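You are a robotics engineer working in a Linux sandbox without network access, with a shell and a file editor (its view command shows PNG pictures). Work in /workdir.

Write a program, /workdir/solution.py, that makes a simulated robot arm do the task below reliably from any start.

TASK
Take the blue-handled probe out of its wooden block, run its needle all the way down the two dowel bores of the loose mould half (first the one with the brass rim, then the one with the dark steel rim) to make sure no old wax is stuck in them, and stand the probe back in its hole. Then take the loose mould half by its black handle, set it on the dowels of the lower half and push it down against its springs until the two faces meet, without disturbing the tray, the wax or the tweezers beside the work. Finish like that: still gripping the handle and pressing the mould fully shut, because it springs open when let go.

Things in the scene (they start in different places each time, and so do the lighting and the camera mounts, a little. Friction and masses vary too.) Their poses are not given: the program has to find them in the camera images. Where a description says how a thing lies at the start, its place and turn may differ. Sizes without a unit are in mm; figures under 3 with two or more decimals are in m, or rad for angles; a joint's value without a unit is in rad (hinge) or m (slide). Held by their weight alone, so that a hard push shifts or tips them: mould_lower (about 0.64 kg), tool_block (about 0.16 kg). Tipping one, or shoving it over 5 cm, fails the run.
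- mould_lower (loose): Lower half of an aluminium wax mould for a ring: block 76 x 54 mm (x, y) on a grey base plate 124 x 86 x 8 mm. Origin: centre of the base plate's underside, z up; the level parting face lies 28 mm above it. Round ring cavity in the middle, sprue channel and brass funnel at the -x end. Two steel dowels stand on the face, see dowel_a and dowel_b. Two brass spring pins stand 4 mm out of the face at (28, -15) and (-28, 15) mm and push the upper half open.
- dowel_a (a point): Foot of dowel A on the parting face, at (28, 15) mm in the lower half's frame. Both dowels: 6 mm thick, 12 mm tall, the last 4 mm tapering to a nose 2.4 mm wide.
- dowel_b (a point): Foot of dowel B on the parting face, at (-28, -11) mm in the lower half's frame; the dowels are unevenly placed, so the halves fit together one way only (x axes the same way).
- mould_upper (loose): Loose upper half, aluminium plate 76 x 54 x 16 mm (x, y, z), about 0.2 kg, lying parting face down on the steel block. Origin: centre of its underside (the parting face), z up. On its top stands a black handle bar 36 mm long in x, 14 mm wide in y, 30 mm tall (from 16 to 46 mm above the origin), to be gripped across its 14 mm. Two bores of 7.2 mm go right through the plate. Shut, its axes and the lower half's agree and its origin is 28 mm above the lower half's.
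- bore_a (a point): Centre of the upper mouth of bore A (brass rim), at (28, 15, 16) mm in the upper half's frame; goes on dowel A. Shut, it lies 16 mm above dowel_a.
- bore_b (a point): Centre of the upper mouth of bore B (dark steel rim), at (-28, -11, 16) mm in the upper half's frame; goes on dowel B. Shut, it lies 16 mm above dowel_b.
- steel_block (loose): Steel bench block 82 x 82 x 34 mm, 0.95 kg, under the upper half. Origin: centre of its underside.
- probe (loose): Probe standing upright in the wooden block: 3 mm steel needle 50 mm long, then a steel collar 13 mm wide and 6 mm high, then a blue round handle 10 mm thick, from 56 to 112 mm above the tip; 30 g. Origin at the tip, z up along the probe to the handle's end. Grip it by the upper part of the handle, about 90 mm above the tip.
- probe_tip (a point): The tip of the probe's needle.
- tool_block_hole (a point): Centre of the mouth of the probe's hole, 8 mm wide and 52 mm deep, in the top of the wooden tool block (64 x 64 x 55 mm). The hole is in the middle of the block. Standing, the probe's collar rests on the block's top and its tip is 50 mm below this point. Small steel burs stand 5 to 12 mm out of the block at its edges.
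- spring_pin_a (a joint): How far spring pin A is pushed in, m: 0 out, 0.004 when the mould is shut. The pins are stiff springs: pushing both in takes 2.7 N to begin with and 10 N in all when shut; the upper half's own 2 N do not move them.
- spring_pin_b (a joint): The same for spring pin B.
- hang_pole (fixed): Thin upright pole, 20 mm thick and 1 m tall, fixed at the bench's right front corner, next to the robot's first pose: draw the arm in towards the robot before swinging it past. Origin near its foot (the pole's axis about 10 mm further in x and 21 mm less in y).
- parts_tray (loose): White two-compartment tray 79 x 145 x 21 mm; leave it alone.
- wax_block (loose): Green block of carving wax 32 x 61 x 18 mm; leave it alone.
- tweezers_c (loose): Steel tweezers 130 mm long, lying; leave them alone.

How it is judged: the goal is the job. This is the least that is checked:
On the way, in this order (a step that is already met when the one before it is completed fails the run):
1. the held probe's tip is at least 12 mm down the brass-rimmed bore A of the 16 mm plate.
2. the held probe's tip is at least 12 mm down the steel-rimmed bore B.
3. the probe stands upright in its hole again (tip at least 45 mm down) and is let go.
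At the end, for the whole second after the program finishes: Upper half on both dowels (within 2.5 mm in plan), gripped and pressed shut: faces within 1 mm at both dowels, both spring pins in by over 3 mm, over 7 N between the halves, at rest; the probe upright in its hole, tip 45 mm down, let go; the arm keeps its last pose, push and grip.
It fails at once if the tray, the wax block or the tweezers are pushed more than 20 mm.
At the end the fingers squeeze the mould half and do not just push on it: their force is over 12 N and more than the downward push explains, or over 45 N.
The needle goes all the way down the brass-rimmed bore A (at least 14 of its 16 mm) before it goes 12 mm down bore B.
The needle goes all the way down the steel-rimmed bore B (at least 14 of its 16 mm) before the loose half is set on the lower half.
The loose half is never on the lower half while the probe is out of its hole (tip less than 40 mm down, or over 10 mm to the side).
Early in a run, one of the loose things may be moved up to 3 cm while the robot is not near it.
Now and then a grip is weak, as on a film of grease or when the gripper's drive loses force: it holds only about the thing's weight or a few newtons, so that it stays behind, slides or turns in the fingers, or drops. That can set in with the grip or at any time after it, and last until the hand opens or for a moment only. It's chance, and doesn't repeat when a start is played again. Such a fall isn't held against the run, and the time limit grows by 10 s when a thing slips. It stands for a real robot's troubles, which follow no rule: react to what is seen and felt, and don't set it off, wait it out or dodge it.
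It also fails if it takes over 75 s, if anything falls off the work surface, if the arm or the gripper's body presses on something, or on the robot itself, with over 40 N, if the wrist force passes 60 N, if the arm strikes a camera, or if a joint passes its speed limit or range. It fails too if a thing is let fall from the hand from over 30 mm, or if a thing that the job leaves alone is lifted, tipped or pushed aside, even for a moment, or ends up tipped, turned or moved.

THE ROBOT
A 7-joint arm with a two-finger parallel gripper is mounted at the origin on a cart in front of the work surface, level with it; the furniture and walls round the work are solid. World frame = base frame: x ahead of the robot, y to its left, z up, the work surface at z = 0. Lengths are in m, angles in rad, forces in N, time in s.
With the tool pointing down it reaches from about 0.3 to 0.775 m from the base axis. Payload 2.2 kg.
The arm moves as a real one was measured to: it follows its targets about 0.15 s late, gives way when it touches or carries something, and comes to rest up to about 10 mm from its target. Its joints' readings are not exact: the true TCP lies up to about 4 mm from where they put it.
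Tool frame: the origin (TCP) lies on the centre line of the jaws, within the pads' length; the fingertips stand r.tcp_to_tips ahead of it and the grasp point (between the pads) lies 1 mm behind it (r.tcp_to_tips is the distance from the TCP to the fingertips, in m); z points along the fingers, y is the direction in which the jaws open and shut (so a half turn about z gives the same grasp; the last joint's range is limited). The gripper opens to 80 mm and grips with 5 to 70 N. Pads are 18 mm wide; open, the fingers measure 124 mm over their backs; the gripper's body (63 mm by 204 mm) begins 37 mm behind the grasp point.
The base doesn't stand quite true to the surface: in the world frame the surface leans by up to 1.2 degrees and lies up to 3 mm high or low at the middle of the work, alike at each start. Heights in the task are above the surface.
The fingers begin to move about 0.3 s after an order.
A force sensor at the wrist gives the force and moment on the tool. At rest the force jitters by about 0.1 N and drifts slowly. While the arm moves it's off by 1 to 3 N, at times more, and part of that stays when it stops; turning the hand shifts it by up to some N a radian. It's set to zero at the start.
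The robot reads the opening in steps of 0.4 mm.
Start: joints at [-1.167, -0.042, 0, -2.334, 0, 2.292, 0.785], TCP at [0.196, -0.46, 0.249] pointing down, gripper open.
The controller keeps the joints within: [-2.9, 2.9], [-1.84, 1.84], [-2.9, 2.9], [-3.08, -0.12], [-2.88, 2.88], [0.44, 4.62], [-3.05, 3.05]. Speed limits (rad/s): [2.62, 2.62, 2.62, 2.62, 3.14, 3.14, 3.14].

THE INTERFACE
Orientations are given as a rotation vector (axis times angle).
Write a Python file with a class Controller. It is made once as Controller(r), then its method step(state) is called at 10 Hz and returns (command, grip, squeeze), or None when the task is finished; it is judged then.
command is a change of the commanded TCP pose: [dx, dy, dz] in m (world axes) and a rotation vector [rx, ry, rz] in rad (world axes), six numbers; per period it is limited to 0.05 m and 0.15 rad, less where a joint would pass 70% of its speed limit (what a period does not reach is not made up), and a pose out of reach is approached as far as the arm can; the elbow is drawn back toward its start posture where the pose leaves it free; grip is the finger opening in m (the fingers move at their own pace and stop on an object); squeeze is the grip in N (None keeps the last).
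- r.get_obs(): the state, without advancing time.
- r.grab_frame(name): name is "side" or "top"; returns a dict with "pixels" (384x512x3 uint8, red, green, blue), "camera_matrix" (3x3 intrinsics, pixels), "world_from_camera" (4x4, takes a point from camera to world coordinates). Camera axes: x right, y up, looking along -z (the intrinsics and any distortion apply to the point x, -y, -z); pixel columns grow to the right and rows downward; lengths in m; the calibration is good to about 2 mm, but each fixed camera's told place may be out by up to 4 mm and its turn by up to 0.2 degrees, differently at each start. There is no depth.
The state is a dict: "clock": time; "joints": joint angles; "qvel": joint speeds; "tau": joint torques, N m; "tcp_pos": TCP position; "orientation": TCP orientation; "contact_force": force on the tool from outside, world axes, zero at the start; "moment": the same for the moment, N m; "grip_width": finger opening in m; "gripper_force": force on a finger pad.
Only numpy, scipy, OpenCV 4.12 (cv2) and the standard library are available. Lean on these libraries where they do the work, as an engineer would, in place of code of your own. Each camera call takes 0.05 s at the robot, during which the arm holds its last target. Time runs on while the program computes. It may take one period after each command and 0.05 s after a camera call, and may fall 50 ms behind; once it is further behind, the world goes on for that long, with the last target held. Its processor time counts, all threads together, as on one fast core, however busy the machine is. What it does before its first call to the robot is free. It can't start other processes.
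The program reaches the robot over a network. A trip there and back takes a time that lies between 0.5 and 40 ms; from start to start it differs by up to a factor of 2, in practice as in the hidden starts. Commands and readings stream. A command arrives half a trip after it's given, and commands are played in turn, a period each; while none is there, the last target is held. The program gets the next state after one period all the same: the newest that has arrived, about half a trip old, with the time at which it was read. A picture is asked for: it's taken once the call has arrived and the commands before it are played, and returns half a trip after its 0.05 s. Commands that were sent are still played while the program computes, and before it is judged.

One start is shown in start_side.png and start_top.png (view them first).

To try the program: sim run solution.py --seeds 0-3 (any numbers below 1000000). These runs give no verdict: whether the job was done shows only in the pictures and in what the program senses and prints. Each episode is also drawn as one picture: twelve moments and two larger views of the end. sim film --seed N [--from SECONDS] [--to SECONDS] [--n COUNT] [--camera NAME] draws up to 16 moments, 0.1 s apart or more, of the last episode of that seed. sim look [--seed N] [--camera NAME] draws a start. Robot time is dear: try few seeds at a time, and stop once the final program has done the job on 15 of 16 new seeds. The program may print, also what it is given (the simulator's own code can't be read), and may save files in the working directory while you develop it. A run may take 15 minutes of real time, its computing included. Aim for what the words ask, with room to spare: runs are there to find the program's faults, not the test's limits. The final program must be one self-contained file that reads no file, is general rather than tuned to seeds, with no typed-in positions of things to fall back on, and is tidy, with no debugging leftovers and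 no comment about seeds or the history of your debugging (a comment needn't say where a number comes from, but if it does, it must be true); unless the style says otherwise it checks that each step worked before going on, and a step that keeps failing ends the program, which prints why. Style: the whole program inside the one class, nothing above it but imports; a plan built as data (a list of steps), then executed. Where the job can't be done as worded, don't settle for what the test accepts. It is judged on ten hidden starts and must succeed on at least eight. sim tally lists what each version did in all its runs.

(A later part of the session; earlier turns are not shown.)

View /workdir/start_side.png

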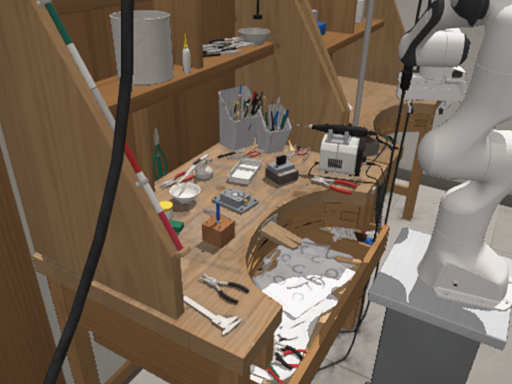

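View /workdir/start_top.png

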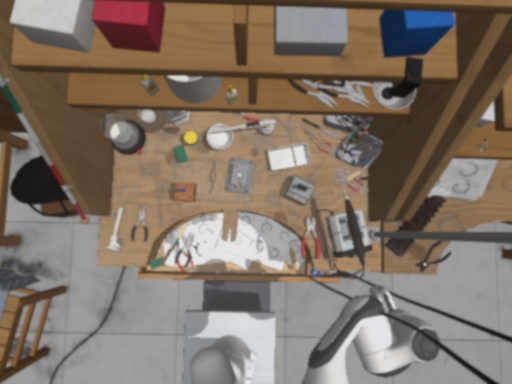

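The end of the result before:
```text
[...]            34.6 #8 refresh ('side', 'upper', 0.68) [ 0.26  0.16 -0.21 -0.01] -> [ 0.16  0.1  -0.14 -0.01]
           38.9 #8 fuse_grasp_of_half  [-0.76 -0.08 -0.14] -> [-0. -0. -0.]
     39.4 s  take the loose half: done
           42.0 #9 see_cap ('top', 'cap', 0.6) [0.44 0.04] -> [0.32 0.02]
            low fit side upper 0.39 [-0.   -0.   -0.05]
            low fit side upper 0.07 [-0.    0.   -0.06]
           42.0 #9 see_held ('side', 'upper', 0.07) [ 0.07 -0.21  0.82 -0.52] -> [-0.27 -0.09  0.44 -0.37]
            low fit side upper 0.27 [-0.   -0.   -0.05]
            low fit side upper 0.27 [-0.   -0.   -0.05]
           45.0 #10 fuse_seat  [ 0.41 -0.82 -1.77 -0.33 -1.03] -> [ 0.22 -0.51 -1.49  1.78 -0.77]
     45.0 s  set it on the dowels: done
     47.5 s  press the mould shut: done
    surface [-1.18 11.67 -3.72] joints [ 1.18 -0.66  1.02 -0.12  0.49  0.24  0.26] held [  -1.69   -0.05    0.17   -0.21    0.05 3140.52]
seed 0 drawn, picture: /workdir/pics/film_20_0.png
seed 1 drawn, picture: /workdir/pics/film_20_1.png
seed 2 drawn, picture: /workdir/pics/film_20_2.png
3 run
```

```bash
cd /workdir; python3 - <<'E'
from dev.ed import edit
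edit([("s._n=len([f for f in _os.listdir('/workdir/data') if f.startswith('run')])","s._n=int(_tm.time())%100000*100+int.from_bytes(_os.urandom(1))%100")],'dev/hook.py')
import pickle,numpy as np
log,ev=pickle.load(open('data/run1.pkl','rb'));print(log[-1]['st']['clock'])
print([(round(l['st']['clock'],1),round(np.linalg.norm(l['st']['contact_force']))) for l in log if np.linalg.norm(l['st']['contact_force'])>9])
E
python3 dev/tr.py 1 6.5 9.8 13 18.5 38 40 43 51
```

```text
48.125
[(45.7, 10), (45.8, 16), (45.9, 23), (46.0, 31), (46.1, 38), (46.2, 39), (46.3, 40), (46.4, 43), (46.5, 43), (46.6, 43), (46.7, 43), (46.8, 43), (46.9, 43), (47.0, 43), (47.1, 44), (47.2, 45), (47.3, 44), (47.4, 45), (47.5, 44), (47.6, 45), (47.7, 44), (47.8, 44), (47.9, 44), (48.0, 44), (48.1, 45)]
6.6 [538.9 290.8 115.8] e [  3.7   2.2 -18.1] [-1.6 -8.2 -1.7] trim [ 0.3  0.0  0.2 -0.3 -0.5  2.0] F [-2.5 -4.9 -0.1] [-17  11   5] 80.1 0 
6.7 [539.0 290.7 105.6] e [  3.6   2.2 -10.3] [-1.5 -8.3 -1.4] trim [ 0.3  0.0  0.2 -0.3 -0.5  2.0] F [-0.4 -4.5  0.3] [-17  12   4] 80.1 0 
6.8 [539.5 290.9  97.9] e [ 3.1  2.0 -2.7] [-1.1 -7.4 -1.4] trim [ 0.3  0.0  0.2 -0.3 -0.5  2.0] F [-2.2 -4.4 -0.7] [-19  12   4] 80.1 0 
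6.9 [540.2 291.1  93.6] e [2.5 1.8 1.6] [-0.6 -6.0 -1.5] trim [ 0.6  0.3  0.3 -0.3 -0.7  1.9] F [-1.6 -4.0  0.3] [-16  10   5] 80.1 0 
7.0 [541.3 291.1  93.5] e [1.4 1.8 1.7] [-0.4 -4.5 -0.9] trim [ 0.8  0.6  0.4 -0.3 -0.8  1.8] F [-1.9 -4.1  0.0] [-19  16   4] 80.1 0 
7.1 [543.8 291.7  95.7] e [-1.2  1.2 -0.5] [-1.9 -0.4  0.1] trim [ 0.7  0.8  0.4 -0.4 -0.9  1.8] F [-1.2 -4.0  0.3] [-17   9   4] 80.1 0 
7.2 [544.5 291.7  96.2] e [-1.9  1.2 -0.9] [-1.7  0.8  0.6] trim [ 0.4  0.9  0.3 -0.4 -0.8  1.8] F [-2.0 -3.8  0.2] [-18  12   4] 80.1 0 
7.3 [543.3 291.3  95.1] e [-0.7  1.6  0.2] [ 0.0 -1.3  1.2] trim [ 0.3  1.2  0.3 -0.4 -0.9  2.0] F [-1.5 -4.1 -0.1] [-18  13   4] 80.1 0 
7.4 [541.9 291.2  93.8] e [0.7 1.7 1.5] [ 1.4 -3.1  1.8] trim [ 0.4  1.4  0.4 -0.4 -1.0  2.1] F [-2.0 -4.4 -0.2] [-19  16   5] 80.1 0 
7.5 [542.1 291.5  93.9] e [0.6 1.4 1.3] [ 1.7 -2.6  3.0] trim [ 0.5  1.6  0.5 -0.4 -1.0  2.4] F [-1.9 -4.0 -0.3] [-20  15   5] 80.1 0 
7.6 [543.2 292.0  94.8] e [-0.5  0.9  0.4] [ 0.9 -0.3  4.9] trim [ 0.4  1.8  0.5 -0.3 -1.1  2.9] F [-1.1 -4.0  0.0] [-16  10   4] 80.1 0 
7.7 [543.2 292.2  94.9] e [-0.6  0.7  0.4] [ 1.0 -0.1  6.4] trim [ 0.3  1.9  0.5 -0.3 -1.1  3.6] F [-2.1 -4.2 -0.1] [-19  13   4] 80.1 0 
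7.8 [543.0 292.5  94.7] e [-0.3  0.4  0.6] [ 1.5 -0.4  7.5] trim [ 0.2  1.9  0.6 -0.3 -1.1  4.3] F [-1.5 -3.8 -0.2] [-17  11   4] 80.1 0 
7.9 [542.6 292.6  94.4] e [0.0 0.3 0.9] [ 2.1 -0.8  8.6] trim [ 0.2  2.0  0.6 -0.2 -1.1  5.1] F [-1.7 -4.2  0.2] [-17  10   5] 80.1 0 
8.0 [542.5 292.7  94.3] e [0.1 0.2 1.0] [ 2.5 -1.0  9.3] trim [ 0.3  2.0  0.7 -0.1 -1.1  5.9] F [-1.7 -4.1 -0.1] [-17  11   4] 80.1 0 
8.1 [542.4 292.7  94.2] e [0.2 0.2 1.1] [ 2.6 -1.2  9.2] trim [ 0.3  2.0  0.7 -0.0 -1.2  6.7] F [-1.5 -4.0  0.0] [-17  11   4] 80.1 0 
8.2 [542.4 292.7  94.1] e [0.2 0.3 1.2] [ 2.7 -1.4  8.7] trim [ 0.3  2.1  0.8  0.0 -1.2  7.5] F [-1.6 -4.1  0.0] [-17  11   5] 76.0 0 
8.3 [542.4 292.6  94.1] e [0.2 0.3 1.2] [ 2.7 -1.5  8.1] trim [ 0.4  2.1  0.8  0.1 -1.2  8.3] F [-1.7 -4.1 -0.1] [-17  12   4] 66.9 0 
8.4 [542.4 292.7  94.2] e [0.2 0.2 1.1] [ 2.6 -1.4  7.3] trim [ 0.4  2.2  0.9  0.2 -1.3  9.0] F [-1.9 -4.0  0.1] [-17  11   4] 56.7 0 
8.5 [542.4 292.7  94.3] e [0.2 0.2 1.0] [ 2.5 -1.4  6.5] trim [ 0.4  2.2  0.9  0.3 -1.3  9.7] F [-1.7 -4.1  0.3] [-17  11   5] 46.9 0 
8.6 [542.4 292.7  94.2] e [0.2 0.2 1.1] [ 2.6 -1.6  5.7] trim [ 0.4  2.2  1.0  0.4 -1.4 10.3] F [-1.7 -3.8 -0.0] [-18  12   5] 36.7 0 
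8.7 [542.4 292.7  94.1] e [0.3 0.2 1.1] [ 2.6 -1.8  4.9] trim [ 0.5  2.2  1.0  0.4 -1.4 10.8] F [-1.8 -4.1 -0.2] [-17  12   5] 26.8 0 
8.8 [542.4 292.7  94.1] e [0.3 0.2 1.2] [ 2.6 -1.9  4.3] trim [ 0.5  2.3  1.1  0.5 -1.5 11.2] F [-1.5 -4.0 -0.1] [-18  12   4] 17.0 0 
8.9 [542.4 292.8  94.2] e [0.2 0.2 1.0] [ 2.5 -1.8  3.7] trim [ 0.6  2.3  1.1  0.6 -1.5 11.6] F [-1.8 -4.1 -0.5] [-16  11   4] 8.7 65 
9.0 [542.5 292.8  94.4] e [0.2 0.3 3.8] [ 2.3 -1.4  3.2] trim [ 0.6  2.3  1.2  0.7 -1.6 11.9] F [-1.9 -4.3 -0.0] [-18  12   4] 8.7 65 
9.1 [542.5 292.8  94.4] e [0.3 0.4 9.8] [ 2.3 -1.5  2.8] trim [ 0.6  2.4  1.2  0.7 -1.6 12.2] F [-2.0 -4.1 -0.2] [-17  12   4] 8.7 65 
9.2 [542.8 292.9  95.2] e [-0.2  0.2 17.8] [ 1.8 -0.3  2.3] trim [ 0.6  2.4  1.2  0.7 -1.6 12.2] F [-1.9 -4.4 -0.8] [-18  14   5] 8.7 65 
9.3 [543.8 293.3  99.4] e [-1.5 -0.4 25.5] [-0.9  3.2  1.2] trim [ 0.6  2.4  1.2  0.7 -1.6 12.2] F [-1.6 -4.2 -0.8] [-17  12   5] 8.7 65 
9.4 [544.6 293.4 106.9] e [-2.4 -0.8 30.0] [-3.8  4.1 -0.4] trim [ 0.6  2.4  1.2  0.7 -1.6 12.2] F [-1.7 -4.4 -0.3] [-19  12   4] 8.7 65 
9.5 [545.2 293.5 117.3] e [-3.0 -1.0 31.4] [-5.4  4.8 -1.5] trim [ 0.6  2.4  1.2  0.7 -1.6 12.2] F [-2.1 -4.4  0.1] [-19  11   5] 8.7 65 
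9.6 [545.2 293.8 129.9] e [-3.1 -1.3 30.7] [-4.4  6.3 -1.7] trim [ 0.6  2.4  1.2  0.7 -1.6 12.2] F [-1.0 -4.2 -0.3] [-19  13   4] 8.7 65 
9.7 [544.6 294.1 142.9] e [-2.7 -1.5 29.6] [-2.6  7.4 -2.2] trim [ 0.6  2.4  1.2  0.7 -1.6 12.2] F [-1.1 -4.4  0.3] [-19  13   4] 8.7 65 
9.8 [544.2 293.9 155.3] e [-2.3 -1.2 26.0] [-2.2  8.0 -1.5] trim [ 0.6  2.4  1.2  0.7 -1.6 12.2] F [-2.0 -3.7 -0.2] [-16  14   5] 8.7 65 
13.1 [627.9 -38.1 179.1] e [ 0.2 -1.2  0.4] [ -2.9  -0.5 -11.2] trim [ 0.3  1.4  1.1  0.8 -1.5  5.8] F [-2.2 -3.3  0.1] [-14  13   4] 8.7 65 
13.2 [628.0 -38.1 179.0] e [ 0.1 -1.3  0.5] [ -4.4  -0.4 -10.8] trim [ 0.3  1.2  1.1  0.7 -1.5  5.0] F [-2.4 -3.2 -0.3] [-13  13   4] 8.7 65 
13.3 [628.0 -38.1 179.0] e [ 0.1 -1.4  0.6] [ -5.3  -0.5 -11.2] trim [ 0.3  1.0  1.2  0.5 -1.5  4.2] F [-2.7 -3.5 -0.3] [-15  16   4] 8.7 65 
13.4 [627.7 -38.3 178.4] e [ 0.5 -1.3 -0.6] [ -6.1  -1.5 -12.9] trim [ 0.4  0.8  1.2  0.3 -1.6  3.4] F [-2.4 -3.3 -0.4] [-14  15   4] 8.7 65 
13.8 [627.7 -38.3 178.4] e [ 0.6 -1.4 -3.9] [ -6.4  -1.6 -13.0] trim [ 0.5  0.6  1.3  0.1 -1.6  2.6] F [-2.6 -3.2  0.1] [-14  14   4] 8.7 65 
13.9 [627.6 -38.3 178.2] e [ 0.8 -1.4 -8.9] [ -6.0  -2.0 -12.7] trim [ 0.6  0.4  1.3 -0.0 -1.7  1.8] F [-2.7 -3.3  0.3] [-13  14   4] 8.7 65 
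14.0 [626.8 -38.7 176.7] e [  1.6  -1.0 -14.1] [ -5.4  -2.0 -11.6] trim [ 0.6  0.4  1.3 -0.0 -1.7  1.8] F [-3.1 -3.4  0.8] [-14  14   4] 8.7 65 
14.1 [625.7 -39.0 173.0] e [  2.8  -0.7 -17.2] [ -5.0  -2.3 -10.6] trim [ 0.6  0.4  1.3 -0.0 -1.7  1.8] F [-2.5 -2.6  0.7] [-14  16   4] 8.7 65 
14.2 [625.4 -39.3 167.5] e [  3.2  -0.5 -16.8] [ -4.6  -2.7 -10.0] trim [ 0.6  0.4  1.3 -0.0 -1.7  1.8] F [-2.9 -2.7  0.6] [-15  17   4] 8.7 65 
14.3 [625.9 -39.3 160.6] e [  2.7  -0.5 -13.3] [-4.6 -2.9 -9.6] trim [ 0.6  0.4  1.3 -0.0 -1.7  1.8] F [-2.8 -4.3 -0.4] [-14  14   4] 8.7 65 
14.4 [626.3 -39.3 153.4] e [ 2.4 -0.4 -7.8] [-4.5 -3.3 -9.4] trim [ 0.6  0.4  1.3 -0.0 -1.7  1.8] F [-2.8 -3.3 -0.4] [-14  14   4] 8.7 65 
14.5 [626.6 -39.5 147.8] e [ 2.1 -0.3 -2.2] [-4.0 -3.3 -9.9] trim [ 0.9  0.3  1.2 -0.2 -1.8  1.0] F [-2.2 -3.4 -0.1] [-14  14   4] 8.7 65 
14.6 [626.9 -39.5 144.8] e [ 1.7 -0.2  0.8] [ -3.9  -2.5 -10.4] trim [ 1.1  0.3  1.3 -0.3 -1.9  0.2] F [-2.4 -3.7 -0.2] [-15  13   4] 8.7 65 
14.7 [627.5 -39.4 145.0] e [ 1.0 -0.3  0.6] [ -4.1  -1.4 -10.4] trim [ 1.3  0.3  1.3 -0.4 -1.9 -0.6] F [-2.7 -3.6 -0.5] [-15  16   5] 8.7 65 
14.8 [629.7 -39.1 147.1] e [-1.6 -0.6 -1.4] [-3.7  3.2 -9.9] trim [ 1.0  0.2  1.2 -0.5 -1.8 -1.4] F [-2.1 -3.1  0.4] [-14  12   4] 8.7 65 
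14.9 [630.0 -38.9 147.4] e [-2.0 -0.7 -1.7] [-3.2  3.8 -8.8] trim [ 0.7  0.1  1.1 -0.6 -1.7 -2.2] F [-2.8 -3.2 -0.6] [-11  15   4] 8.7 65 
15.0 [628.7 -39.3 146.1] e [-0.4 -0.3 -0.4] [-3.2  0.7 -7.8] trim [ 0.7  0.0  1.1 -0.7 -1.7 -3.0] F [-2.9 -3.2  0.1] [-12  17   3] 8.7 65 
15.1 [627.7 -40.0 145.1] e [0.8 0.3 0.5] [-3.9 -1.5 -6.9] trim [ 0.8  0.1  1.1 -0.8 -1.7 -3.7] F [-2.9 -3.2 -0.4] [-15  18   4] 8.7 65 
15.2 [627.8 -40.1 145.3] e [0.6 0.3 0.4] [-3.9 -1.2 -6.4] trim [ 0.9  0.1  1.2 -0.9 -1.8 -4.4] F [-3.1 -3.2 -0.3] [-16  18   4] 8.7 65 
15.3 [628.4 -39.1 145.7] e [-0.0 -0.5 -0.1] [-2.7 -0.2 -5.7] trim [ 0.9  0.0  1.2 -1.0 -1.8 -4.9] F [-2.2 -3.4 -0.0] [-14  12   5] 8.7 65 
15.4 [628.4 -38.3 145.7] e [-0.1 -1.2 -0.0] [-2.0 -0.3 -5.1] trim [ 0.9 -0.2  1.2 -1.1 -1.8 -5.4] F [-2.5 -3.0 -0.4] [-11  14   5] 8.7 65 
15.5 [628.4 -39.0 145.7] e [ 0.0 -0.6 -1.8] [-2.5 -0.4 -3.9] trim [ 0.9 -0.2  1.2 -1.2 -1.8 -5.8] F [-0.1 -0.1 -0.2] [0 2 0] 8.7 65 
Traceback (most recent call last):
  File "/workdir/dev/tr.py", line 10, in <module>
    print('%.1f'%s['clock'],l['hand'][:3,3]*1e3,'e',l['err']*1e3,Rot.from_matrix(l['aim'][:3,:3]@l['hand'][:3,:3].T).as_rotvec()*1e3,'trim',l['trim']*1e3,'F',F[:3],(F[3:]*100).round().astype(int),'%.1f %.0f'%(s['grip_width']*1e3,s['gripper_force']),'T'*l['touch'])
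                                                                                                                                                                                                                                                         ~~~^~~~~~~~~~~
TypeError: can't multiply sequence by non-int of type 'numpy.bool'
```

```bash
cd /workdir; sed -i "s/'T'\*l\['touch'\]/'T'*int(l['touch'])/; s/'trim',l\['trim'\]\*1e3,//" dev/tr.py; python3 dev/tr.py 1 15.5 18.3 43.5 47.2
```

```text
15.6 [628.3 -40.2 145.6] e [ 0.1  0.6 -3.6] [-3.1 -0.4 -1.9] F [ 0.1 -0.4  0.0] [-3  1 -1] 8.7 65 
15.7 [628.1 -40.6 145.4] e [ 0.4  0.9 -5.1] [-3.3 -0.9 -1.8] F [ 0.3 -0.3  0.2] [-3  1 -1] 8.7 65 
15.8 [627.4 -39.7 143.8] e [ 1.1  0.1 -5.3] [-2.4 -1.7 -2.1] F [ 0.2 -0.3  0.4] [-1  0 -1] 8.7 65 
15.9 [627.2 -38.8 141.4] e [ 1.4 -0.7 -4.8] [-1.7 -2.1 -2.4] F [ 0.1  0.6 -0.1] [1 0 0] 8.7 65 
16.0 [627.3 -39.0 139.2] e [ 1.2 -0.5 -4.3] [-1.8 -1.8 -1.9] F [-0.0  0.4 -0.2] [1 1 0] 8.7 65 
16.1 [627.4 -40.0 137.2] e [ 1.1  0.4 -4.2] [-2.2 -1.5 -0.4] F [ 0.3 -0.6  0.0] [-2  1  0] 8.7 65 
16.2 [627.4 -40.4 135.5] e [ 1.0  0.8 -4.2] [-2.4 -1.3  0.2] F [-0.2 -0.5  0.2] [-3  1 -1] 8.7 65 
16.3 [627.5 -39.9 133.7] e [ 0.9  0.3 -4.3] [-2.1 -1.2 -0.9] F [ 0.0 -0.8  0.3] [-1  1  0] 8.7 65 
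16.4 [627.6 -39.0 131.9] e [ 0.8 -0.5 -4.3] [-1.3 -1.1 -1.6] F [-0.1 -0.7  0.2] [ 0  2 -1] 8.7 65 
16.5 [627.7 -38.9 130.1] e [ 0.7 -0.6 -4.3] [-1.2 -0.9 -1.6] F [-0.5  0.0  0.3] [ 1  0 -1] 8.7 65 
16.6 [627.7 -39.8 128.3] e [ 0.7  0.3 -4.2] [-1.7 -0.9 -0.0] F [-0.1  0.1  0.2] [-1  1 -1] 8.7 65 
16.7 [627.7 -40.5 126.4] e [ 0.7  0.9 -4.1] [-2.4 -0.8  1.4] F [-0.2  0.0  0.4] [-2  2 -1] 8.7 65 
16.8 [627.7 -40.2 124.6] e [ 0.7  0.6 -4.1] [-2.0 -0.8  0.3] F [-0.5 -0.4  0.1] [-2  1  0] 8.7 65 
16.9 [627.8 -39.0 122.8] e [ 0.6 -0.5 -4.1] [-1.2 -0.8 -0.8] F [ 0.2 -0.1  0.1] [ 0  1 -1] 8.7 65 
17.0 [627.9 -38.7 121.0] e [ 0.4 -0.8 -4.2] [-0.8 -0.3 -1.0] F [-0.3 -0.3  0.1] [ 2 -1  0] 8.7 65 
17.1 [628.1 -39.6 119.6] e [ 0.3  0.1 -0.5] [-1.0  0.3  0.5] F [-0.5 -0.1  3.3] [13 15 -1] 8.7 65 T
17.2 [628.4 -40.3 119.7] e [-0.1  0.7 -0.5] [-2.2  1.4  2.0] F [-0.3  0.2  3.2] [10  6 -1] 8.7 65 T
17.3 [628.4 -39.3 119.7] e [-0.2 -0.2  1.3] [-1.5  1.3  0.2] F [-0.2 -0.2  2.8] [-4  4 -1] 8.7 65 
17.5 [628.4 -39.2 119.7] e [-0.1 -0.1  4.9] [0.6 1.1 0.2] F [-0.4 -0.5  2.8] [-11   3   0] 8.7 65 
17.6 [629.0 -39.5 120.3] e [-0.9  0.2  9.8] [0.7 2.5 0.6] F [-0.3  0.3 -0.9] [3 4 0] 8.7 65 
17.7 [630.5 -40.8 122.3] e [-2.6  1.5 15.0] [0.6 4.8 2.5] F [-0.8 -0.2 -0.2] [-2  2  0] 8.7 65 
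17.8 [631.0 -41.1 125.8] e [-3.1  1.8 18.7] [0.2 5.1 3.0] F [ 0.1 -0.2  0.3] [-1  4  0] 8.7 65 
17.9 [631.0 -39.9 131.7] e [-3.2  0.4 20.1] [-0.9  5.3  1.3] F [-0.2  0.7 -0.6] [-2 10 -1] 8.7 65 
18.0 [631.1 -38.9 139.6] e [-3.3 -0.6 19.5] [-1.0  6.2  0.5] F [-0.8  1.0 -0.4] [ 2  1 -1] 8.7 65 
18.1 [631.0 -38.9 148.1] e [-3.3 -0.6 18.2] [-1.2  7.3  0.6] F [-0.8 -0.3 -0.0] [-1  2 -1] 8.7 65 
18.2 [630.6 -39.1 155.9] e [-3.0 -0.5 15.9] [-1.8  7.6  1.0] F [-0.7 -1.1 -0.7] [-1  2 -1] 8.7 65 
18.3 [630.8 -39.2 163.1] e [-3.1 -0.3 12.2] [-2.1  7.5  0.9] F [ 0.5 -0.4  0.3] [-2  5 -1] 8.7 65 
43.6 [596.4 119.9  77.5] e [-1.1 -0.4 -0.2] [1.4 0.7 3.7] F [ 3.0  0.1 -1.7] [ -3 -14  -2] 13.6 65 
43.7 [596.3 119.9  77.3] e [-0.9 -0.3 -1.9] [1.4 0.2 3.2] F [ 0.0 -0.2  0.1] [0 0 0] 13.6 65 
43.8 [596.1 119.8  77.1] e [-0.8 -0.3 -3.5] [ 1.4 -0.3  2.8] F [-0.2 -0.2  0.2] [-1  0  0] 13.6 65 
43.9 [595.5 119.6  76.5] e [-0.1 -0.1 -4.7] [ 1.5 -1.7  2.4] F [-0.3 -0.6  0.4] [ 1 -2  0] 13.6 65 
44.0 [594.7 119.3  75.3] e [ 0.8  0.3 -5.3] [ 1.6 -3.1  2.0] F [-0.4  0.1  0.6] [-1  1  0] 13.6 65 
44.1 [594.5 119.1  73.7] e [ 1.0  0.4 -5.4] [ 1.5 -3.5  1.8] F [ 0.0 -0.3 -0.0] [ 0 -1  0] 13.6 65 
44.2 [594.4 119.1  71.7] e [ 1.1  0.5 -5.3] [ 1.4 -3.5  1.6] F [0.2 0.4 0.2] [0 0 0] 13.6 65 
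44.3 [594.5 119.1  69.7] e [ 0.9  0.4 -5.1] [ 1.3 -3.5  1.4] F [ 0.0  0.1 -0.3] [-1 -1  0] 13.6 65 
44.4 [594.7 119.3  67.8] e [ 0.7  0.3 -4.9] [ 1.2 -3.3  1.2] F [-0.7  0.2 -0.4] [ 0 -1  0] 13.6 65 
44.5 [594.7 119.3  65.8] e [ 0.7  0.2 -4.8] [ 1.1 -3.2  1.1] F [-0.1  0.2 -0.1] [ 0 -1  1] 13.6 65 
44.6 [594.5 119.4  63.9] e [ 0.9  0.2 -4.7] [ 1.1 -3.0  0.9] F [-0.2  0.3 -0.2] [ 0 -1  0] 13.6 65 
44.7 [594.5 119.4  62.1] e [ 0.9  0.2 -4.7] [ 1.1 -2.8  0.8] F [ 0.1 -0.2  0.2] [-1  1  0] 13.6 65 
44.8 [595.0 119.5  60.7] e [ 0.4  0.1 -5.1] [ 1.1 -2.3  0.8] F [-0.8 -0.0  2.6] [-4 13  0] 13.6 65 T
44.9 [595.5 119.5  60.6] e [-0.1  0.0 -6.7] [ 1.2 -1.7  0.7] F [-1.6 -0.4  3.5] [-10  35   1] 13.6 65 T
45.0 [595.4 119.5  60.3] e [-0.0  0.0 -8.3] [ 1.4 -1.9  0.5] F [-1.1 -0.4  3.7] [-8 22  1] 13.6 65 T
45.1 [595.4 119.5  59.6] e [-0.0  0.1 -9.3] [ 1.5 -1.5  0.5] F [-1.2 -0.4  5.5] [-8 27  1] 13.6 65 T
45.2 [595.4 119.5  58.8] e [ -0.0   0.0 -10.4] [ 1.5 -1.2  0.5] F [-2.0 -0.6  6.4] [-10  38   1] 13.6 65 T
45.3 [595.4 119.5  58.2] e [-0.0  0.1 -0.5] [ 1.5 -1.4  0.5] F [-2.3 -0.2  7.9] [-11  45   1] 13.6 65 T
45.4 [595.4 119.5  57.6] e [ 0.0  0.0 -0.5] [ 1.8 -1.3  0.1] F [-2.0 -0.6  8.3] [-9 48  0] 13.6 65 T
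45.5 [595.2 119.4  57.4] e [ 0.2  0.0 -0.5] [-1.0 -2.4 -0.8] F [-1.2 -0.3  8.3] [-2 18 -2] 13.6 65 T
45.7 [595.2 119.5  57.0] e [ 0.2 -0.0 -0.5] [-1.7 -2.2 -0.8] F [-1.2 -0.2 11.4] [-7 18 -1] 13.6 65 T
45.8 [594.9 119.6  56.6] e [ 0.5 -0.1 -0.5] [-0.4 -2.4 -1.5] F [-1.6 -0.6 17.6] [-23  16  -4] 13.6 65 T
45.9 [594.7 119.6  56.4] e [ 0.7  0.0 -0.5] [ 2.6 -2.1 -2.9] F [-2.8 -0.9 24.7] [-21  34  -8] 13.6 65 T
46.0 [594.6 119.5  56.2] e [ 0.8  0.1 -0.5] [ 2.5 -2.6 -1.4] F [-4.8 -1.0 32.2] [-21  79  -1] 13.6 65 T
46.1 [594.5 119.5  56.0] e [ 0.9  0.1 -0.5] [ 0.8 -3.3 -1.4] F [-5.7 -0.7 39.2] [-20  95  -2] 13.6 65 T
46.2 [594.4 119.5  56.0] e [ 1.0  0.0 -0.5] [-0.2 -3.6 -1.6] F [-5.5 -0.9 40.6] [-30  93  -3] 13.6 65 T
46.3 [594.4 119.5  55.9] e [ 1.0  0.0 -0.5] [ 0.3 -3.6 -1.9] F [-5.6 -1.3 41.2] [-35 100  -3] 13.6 65 T
46.4 [594.4 119.5  55.9] e [ 1.0  0.1 -0.5] [ 1.7 -3.4 -2.2] F [-6.7 -1.5 43.9] [-40 123  -6] 13.6 65 T
46.5 [594.4 119.5  55.9] e [ 1.0  0.1 -0.5] [ 1.3 -3.5 -1.2] F [-6.6 -1.3 44.1] [-36 126   0] 13.6 65 T
46.6 [594.4 119.5  55.9] e [ 1.0  0.1 -0.5] [ 0.9 -3.6 -0.5] F [-6.8 -1.9 44.2] [-36 125   3] 13.6 65 T
46.7 [594.4 119.5  55.9] e [ 1.0  0.1 -0.5] [ 0.9 -3.6 -0.5] F [-6.7 -1.2 44.1] [-37 126   3] 13.6 65 T
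46.8 [594.4 119.5  55.9] e [ 1.0  0.1 -0.5] [ 0.9 -3.6 -0.5] F [-6.6 -1.7 44.3] [-36 126   4] 13.6 65 T
46.9 [594.4 119.5  55.9] e [ 1.0  0.1 -0.5] [ 0.8 -3.6 -0.3] F [-6.9 -1.3 44.4] [-36 126   5] 13.6 65 T
47.0 [594.4 119.5  55.9] e [ 1.0  0.0 -0.5] [ 0.7 -3.7  0.0] F [-6.7 -1.5 44.4] [-36 126   6] 13.6 65 T
47.1 [594.4 119.5  55.9] e [ 1.1  0.1 -0.5] [ 1.1 -3.6 -0.3] F [-7.6 -1.5 45.3] [-38 133   5] 13.6 65 T
```

```bash
cd /workdir; cp data/run1.pkl data/run100.pkl; python3 - <<'E'
s=open('dev/fitarm.py').read()
s=s.replace("K=Jt@np.diag([400,400,400,15*ks,15*ks,15*ks])@J+Kq;","K=Jt@np.diag([750*x[26]]*3+[15*ks]*3)@J+Kq*x[27:34];").replace("5,5,5,5,5,5])","5,5,5,5,5,5,1,1,1,1,1,1,1,1])")
s=s.replace("lambda x:sim(x).ravel()","lambda x:np.r_[sim(x).ravel(),(x[26]-1)*30,(x[27:]-1)*2]")
open('dev/fitarm.py','w').write(s)
E
python3 dev/fitarm.py 100 2>/dev/null
cat > dev/capfit.py <<'E'
from off import *
for n in sys.argv[1:]:
    log,ev=pickle.load(open(f'data/run{n}.pkl','rb'));last=None;obs=[]
    for e in ev[1:]:
        if last is not None and np.array_equal(e['frames']['top']['pixels'],last):continue
        last=e['frames']['top']['pixels']
        c=Controller(R(None));c.frames=e['frames'];c.x=log[-1]['x'].copy();c.sense(e['state'])
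        def fuse(res,*a,**k):
            r=res(c.x);h=c.hand();g=(c.project('top',(h@c.pose(z=.298))[:3,3])-c.project('top',(h@c.pose(z=.288))[:3,3]))
            print(n,h[:3,3],r,'per10mm',g)
        c.fuse=fuse;c.see_cap()
E
python3 dev/capfit.py 0 100
```

```text
97
[1.5  3.25 2.4  0.42 0.62 0.51]
[1.29 2.21 1.72 0.99 1.69 2.16 0.62] [3.73 3.13 6.64 2.18 4.31 3.35 2.84] [0.09 2.46 3.52 0.58 0.   0.33 3.88 4.23 2.89 4.81 6.17 4.14 0.89 2.35 3.01 2.84 1.43 2.31 2.84 2.5 ] [0.53 0.82 0.47 0.29 0.28 0.22]
54 [0.44 0.53 0.5  0.32 0.24 0.21] [ 0.16  0.12 -0.01  0.07 -0.03  0.02]
43 [0.55 1.03 0.42 0.26 0.31 0.22] [-0.23 -0.29  0.03  0.04  0.06 -0.03]
0 [0.38 0.12 0.18] [-0.18  0.28] per10mm [-0.97  0.16]
0 [0.58 0.01 0.18] [ 0.09 -0.28] per10mm [-0.32 -0.74]
0 [0.61 0.06 0.18] [0.26 0.44] per10mm [-0.58 -0.79]
0 [0.38 0.13 0.18] [-0.52 -0.46] per10mm [-0.97  0.15]
0 [ 0.6  -0.18  0.08] [0.1  0.36] per10mm [ 0.41 -0.62]
100 [0.38 0.18 0.18] [-0.08  0.23] per10mm [-1.13  0.23]
100 [ 0.63 -0.04  0.18] [0.24 0.01] per10mm [-0.03 -0.92]
100 [0.6  0.02 0.18] [ 0.07 -0.13] per10mm [-0.3  -0.81]
100 [0.38 0.18 0.18] [-0.17 -0.23] per10mm [-1.14  0.24]
100 [0.6  0.12 0.08] [ 0.01 -0.15] per10mm [-0.62 -0.66]
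```

```bash
cd /workdir; cat > dev/p6.py <<'E'
from p3 import *
Qt=targets(.07,1);t=np.array([l[1]['clock'] for l in log])
Qd=np.vstack([Qt[:1]]*2+[Qt[:-2]])*.6+np.vstack([Qt[:1]]*3+[Qt[:-3]])*.4
A=[];B=[]
for lo,hi in((5.3,12),(12.7,17.2),(22.5,23.5),(34.2,37)):
    m=np.where((t>lo)&(t<hi))[0];rows=[]
    for i in m:
        J=fk(Q[i])[1];d=Qd[i]-Q[i];e=J@d
        rows.append(np.c_[J[:3].T@e[:3],J[3:].T@e[3:],np.diag(d)])
    rows=np.array(rows);y=TAU[m]
    ok=np.abs(V[m]).max(1)<.04;rows=rows[ok];y=y[ok]
    js=[1,3,4,5,6]
    A.append((rows-rows.mean(0))[:,js].reshape(-1,9));B.append((y-y.mean(0))[:,js].ravel())
    print(lo,np.linalg.lstsq(A[-1],B[-1],rcond=None)[0])
A=np.vstack(A);B=np.concatenate(B);x=np.linalg.lstsq(A,B,rcond=None)[0];print(x,B.std(),(B-A@x).std())
for i in np.where((t>9.6)&(t<12))[0][::3]:print((Qd[i]-Q[i])*1e3,TAU[i])
for i in np.where((t>22)&(t<23.6))[0][::3]:print((Qd[i]-Q[i])*1e3,TAU[i])
E
python3 dev/p6.py
```

```text
5.3 [640.99  20.69  -0.00  70.41   0.00  12.73  16.95  28.13   7.54]
12.7 [512.58 -23.73   0.00  74.80  -0.00  12.67 -57.63  78.58  40.72]
22.5 [1728.19 -607.25    0.00 -180.97   -0.00  305.34  614.01   82.54  653.05]
34.2 [ 759.55    2.18   -0.00   55.11   -0.00  -85.34    0.97 -168.59   19.43]
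[568.93   2.96  -0.00  65.12  -0.00  18.54  23.31  41.20  17.56] 0.5130541276519544 0.09161567973556942
[ 13.00   8.11  -9.82  -1.39  17.06  18.53 -19.35] [  0.72 -31.59  -0.59  19.04   1.27   2.78  -0.37]
[ 13.51   5.59 -10.91  -1.03  17.48  15.67 -19.97] [  0.66 -32.43  -0.63  19.57   1.27   2.79  -0.37]
[ 14.31   3.92 -11.56  -0.79  17.73  13.77 -20.14] [  0.65 -32.52  -0.63  19.63   1.27   2.79  -0.37]
[ 14.87   1.44 -12.12  -0.43  18.02  10.91 -20.40] [  0.65 -33.35  -0.65  20.19   1.27   2.80  -0.37]
[ 15.49  -0.23 -12.72  -0.45  18.27   9.00 -20.52] [  0.65 -33.39  -0.66  20.16   1.27   2.79  -0.37]
[ 16.07   2.24 -13.27  -0.84  18.36  11.88 -20.62] [  0.66 -32.56  -0.65  19.62   1.27   2.77  -0.37]
[ 16.48   3.89 -13.73  -1.10  18.48  13.77 -20.71] [  0.66 -32.49  -0.67  19.57   1.27   2.78  -0.38]
[ 16.97   6.38 -14.22  -1.45  18.58  16.64 -20.75] [  0.66 -31.66  -0.67  19.03   1.27   2.77  -0.37]
[ 10.24  25.03  -4.29  15.61  16.78  28.92 -13.49] [  0.50 -38.26   0.94  16.12   0.94   3.26  -0.23]
[ 10.29  26.77  -4.29  16.28  16.80  29.85 -13.52] [  0.50 -37.60   0.95  15.84   0.93   3.25  -0.23]
[ 10.30  36.02  -4.34  19.78  16.82  35.65 -13.53] [  0.50 -35.89   0.95  15.14   0.92   3.17  -0.22]
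[ 10.36  45.17  -4.39  23.36  16.84  41.41 -13.54] [  0.52 -34.21   0.96  14.50   0.93   3.11  -0.23]
[ 10.37  54.34  -4.40  27.04  16.87  47.06 -13.56] [  0.52 -32.55   0.96  13.86   0.92   3.05  -0.23]
[ 10.39  55.59  -4.42  27.54  16.89  47.82 -13.59] [  0.52 -32.49   0.96  13.84   0.92   3.05  -0.23]
```

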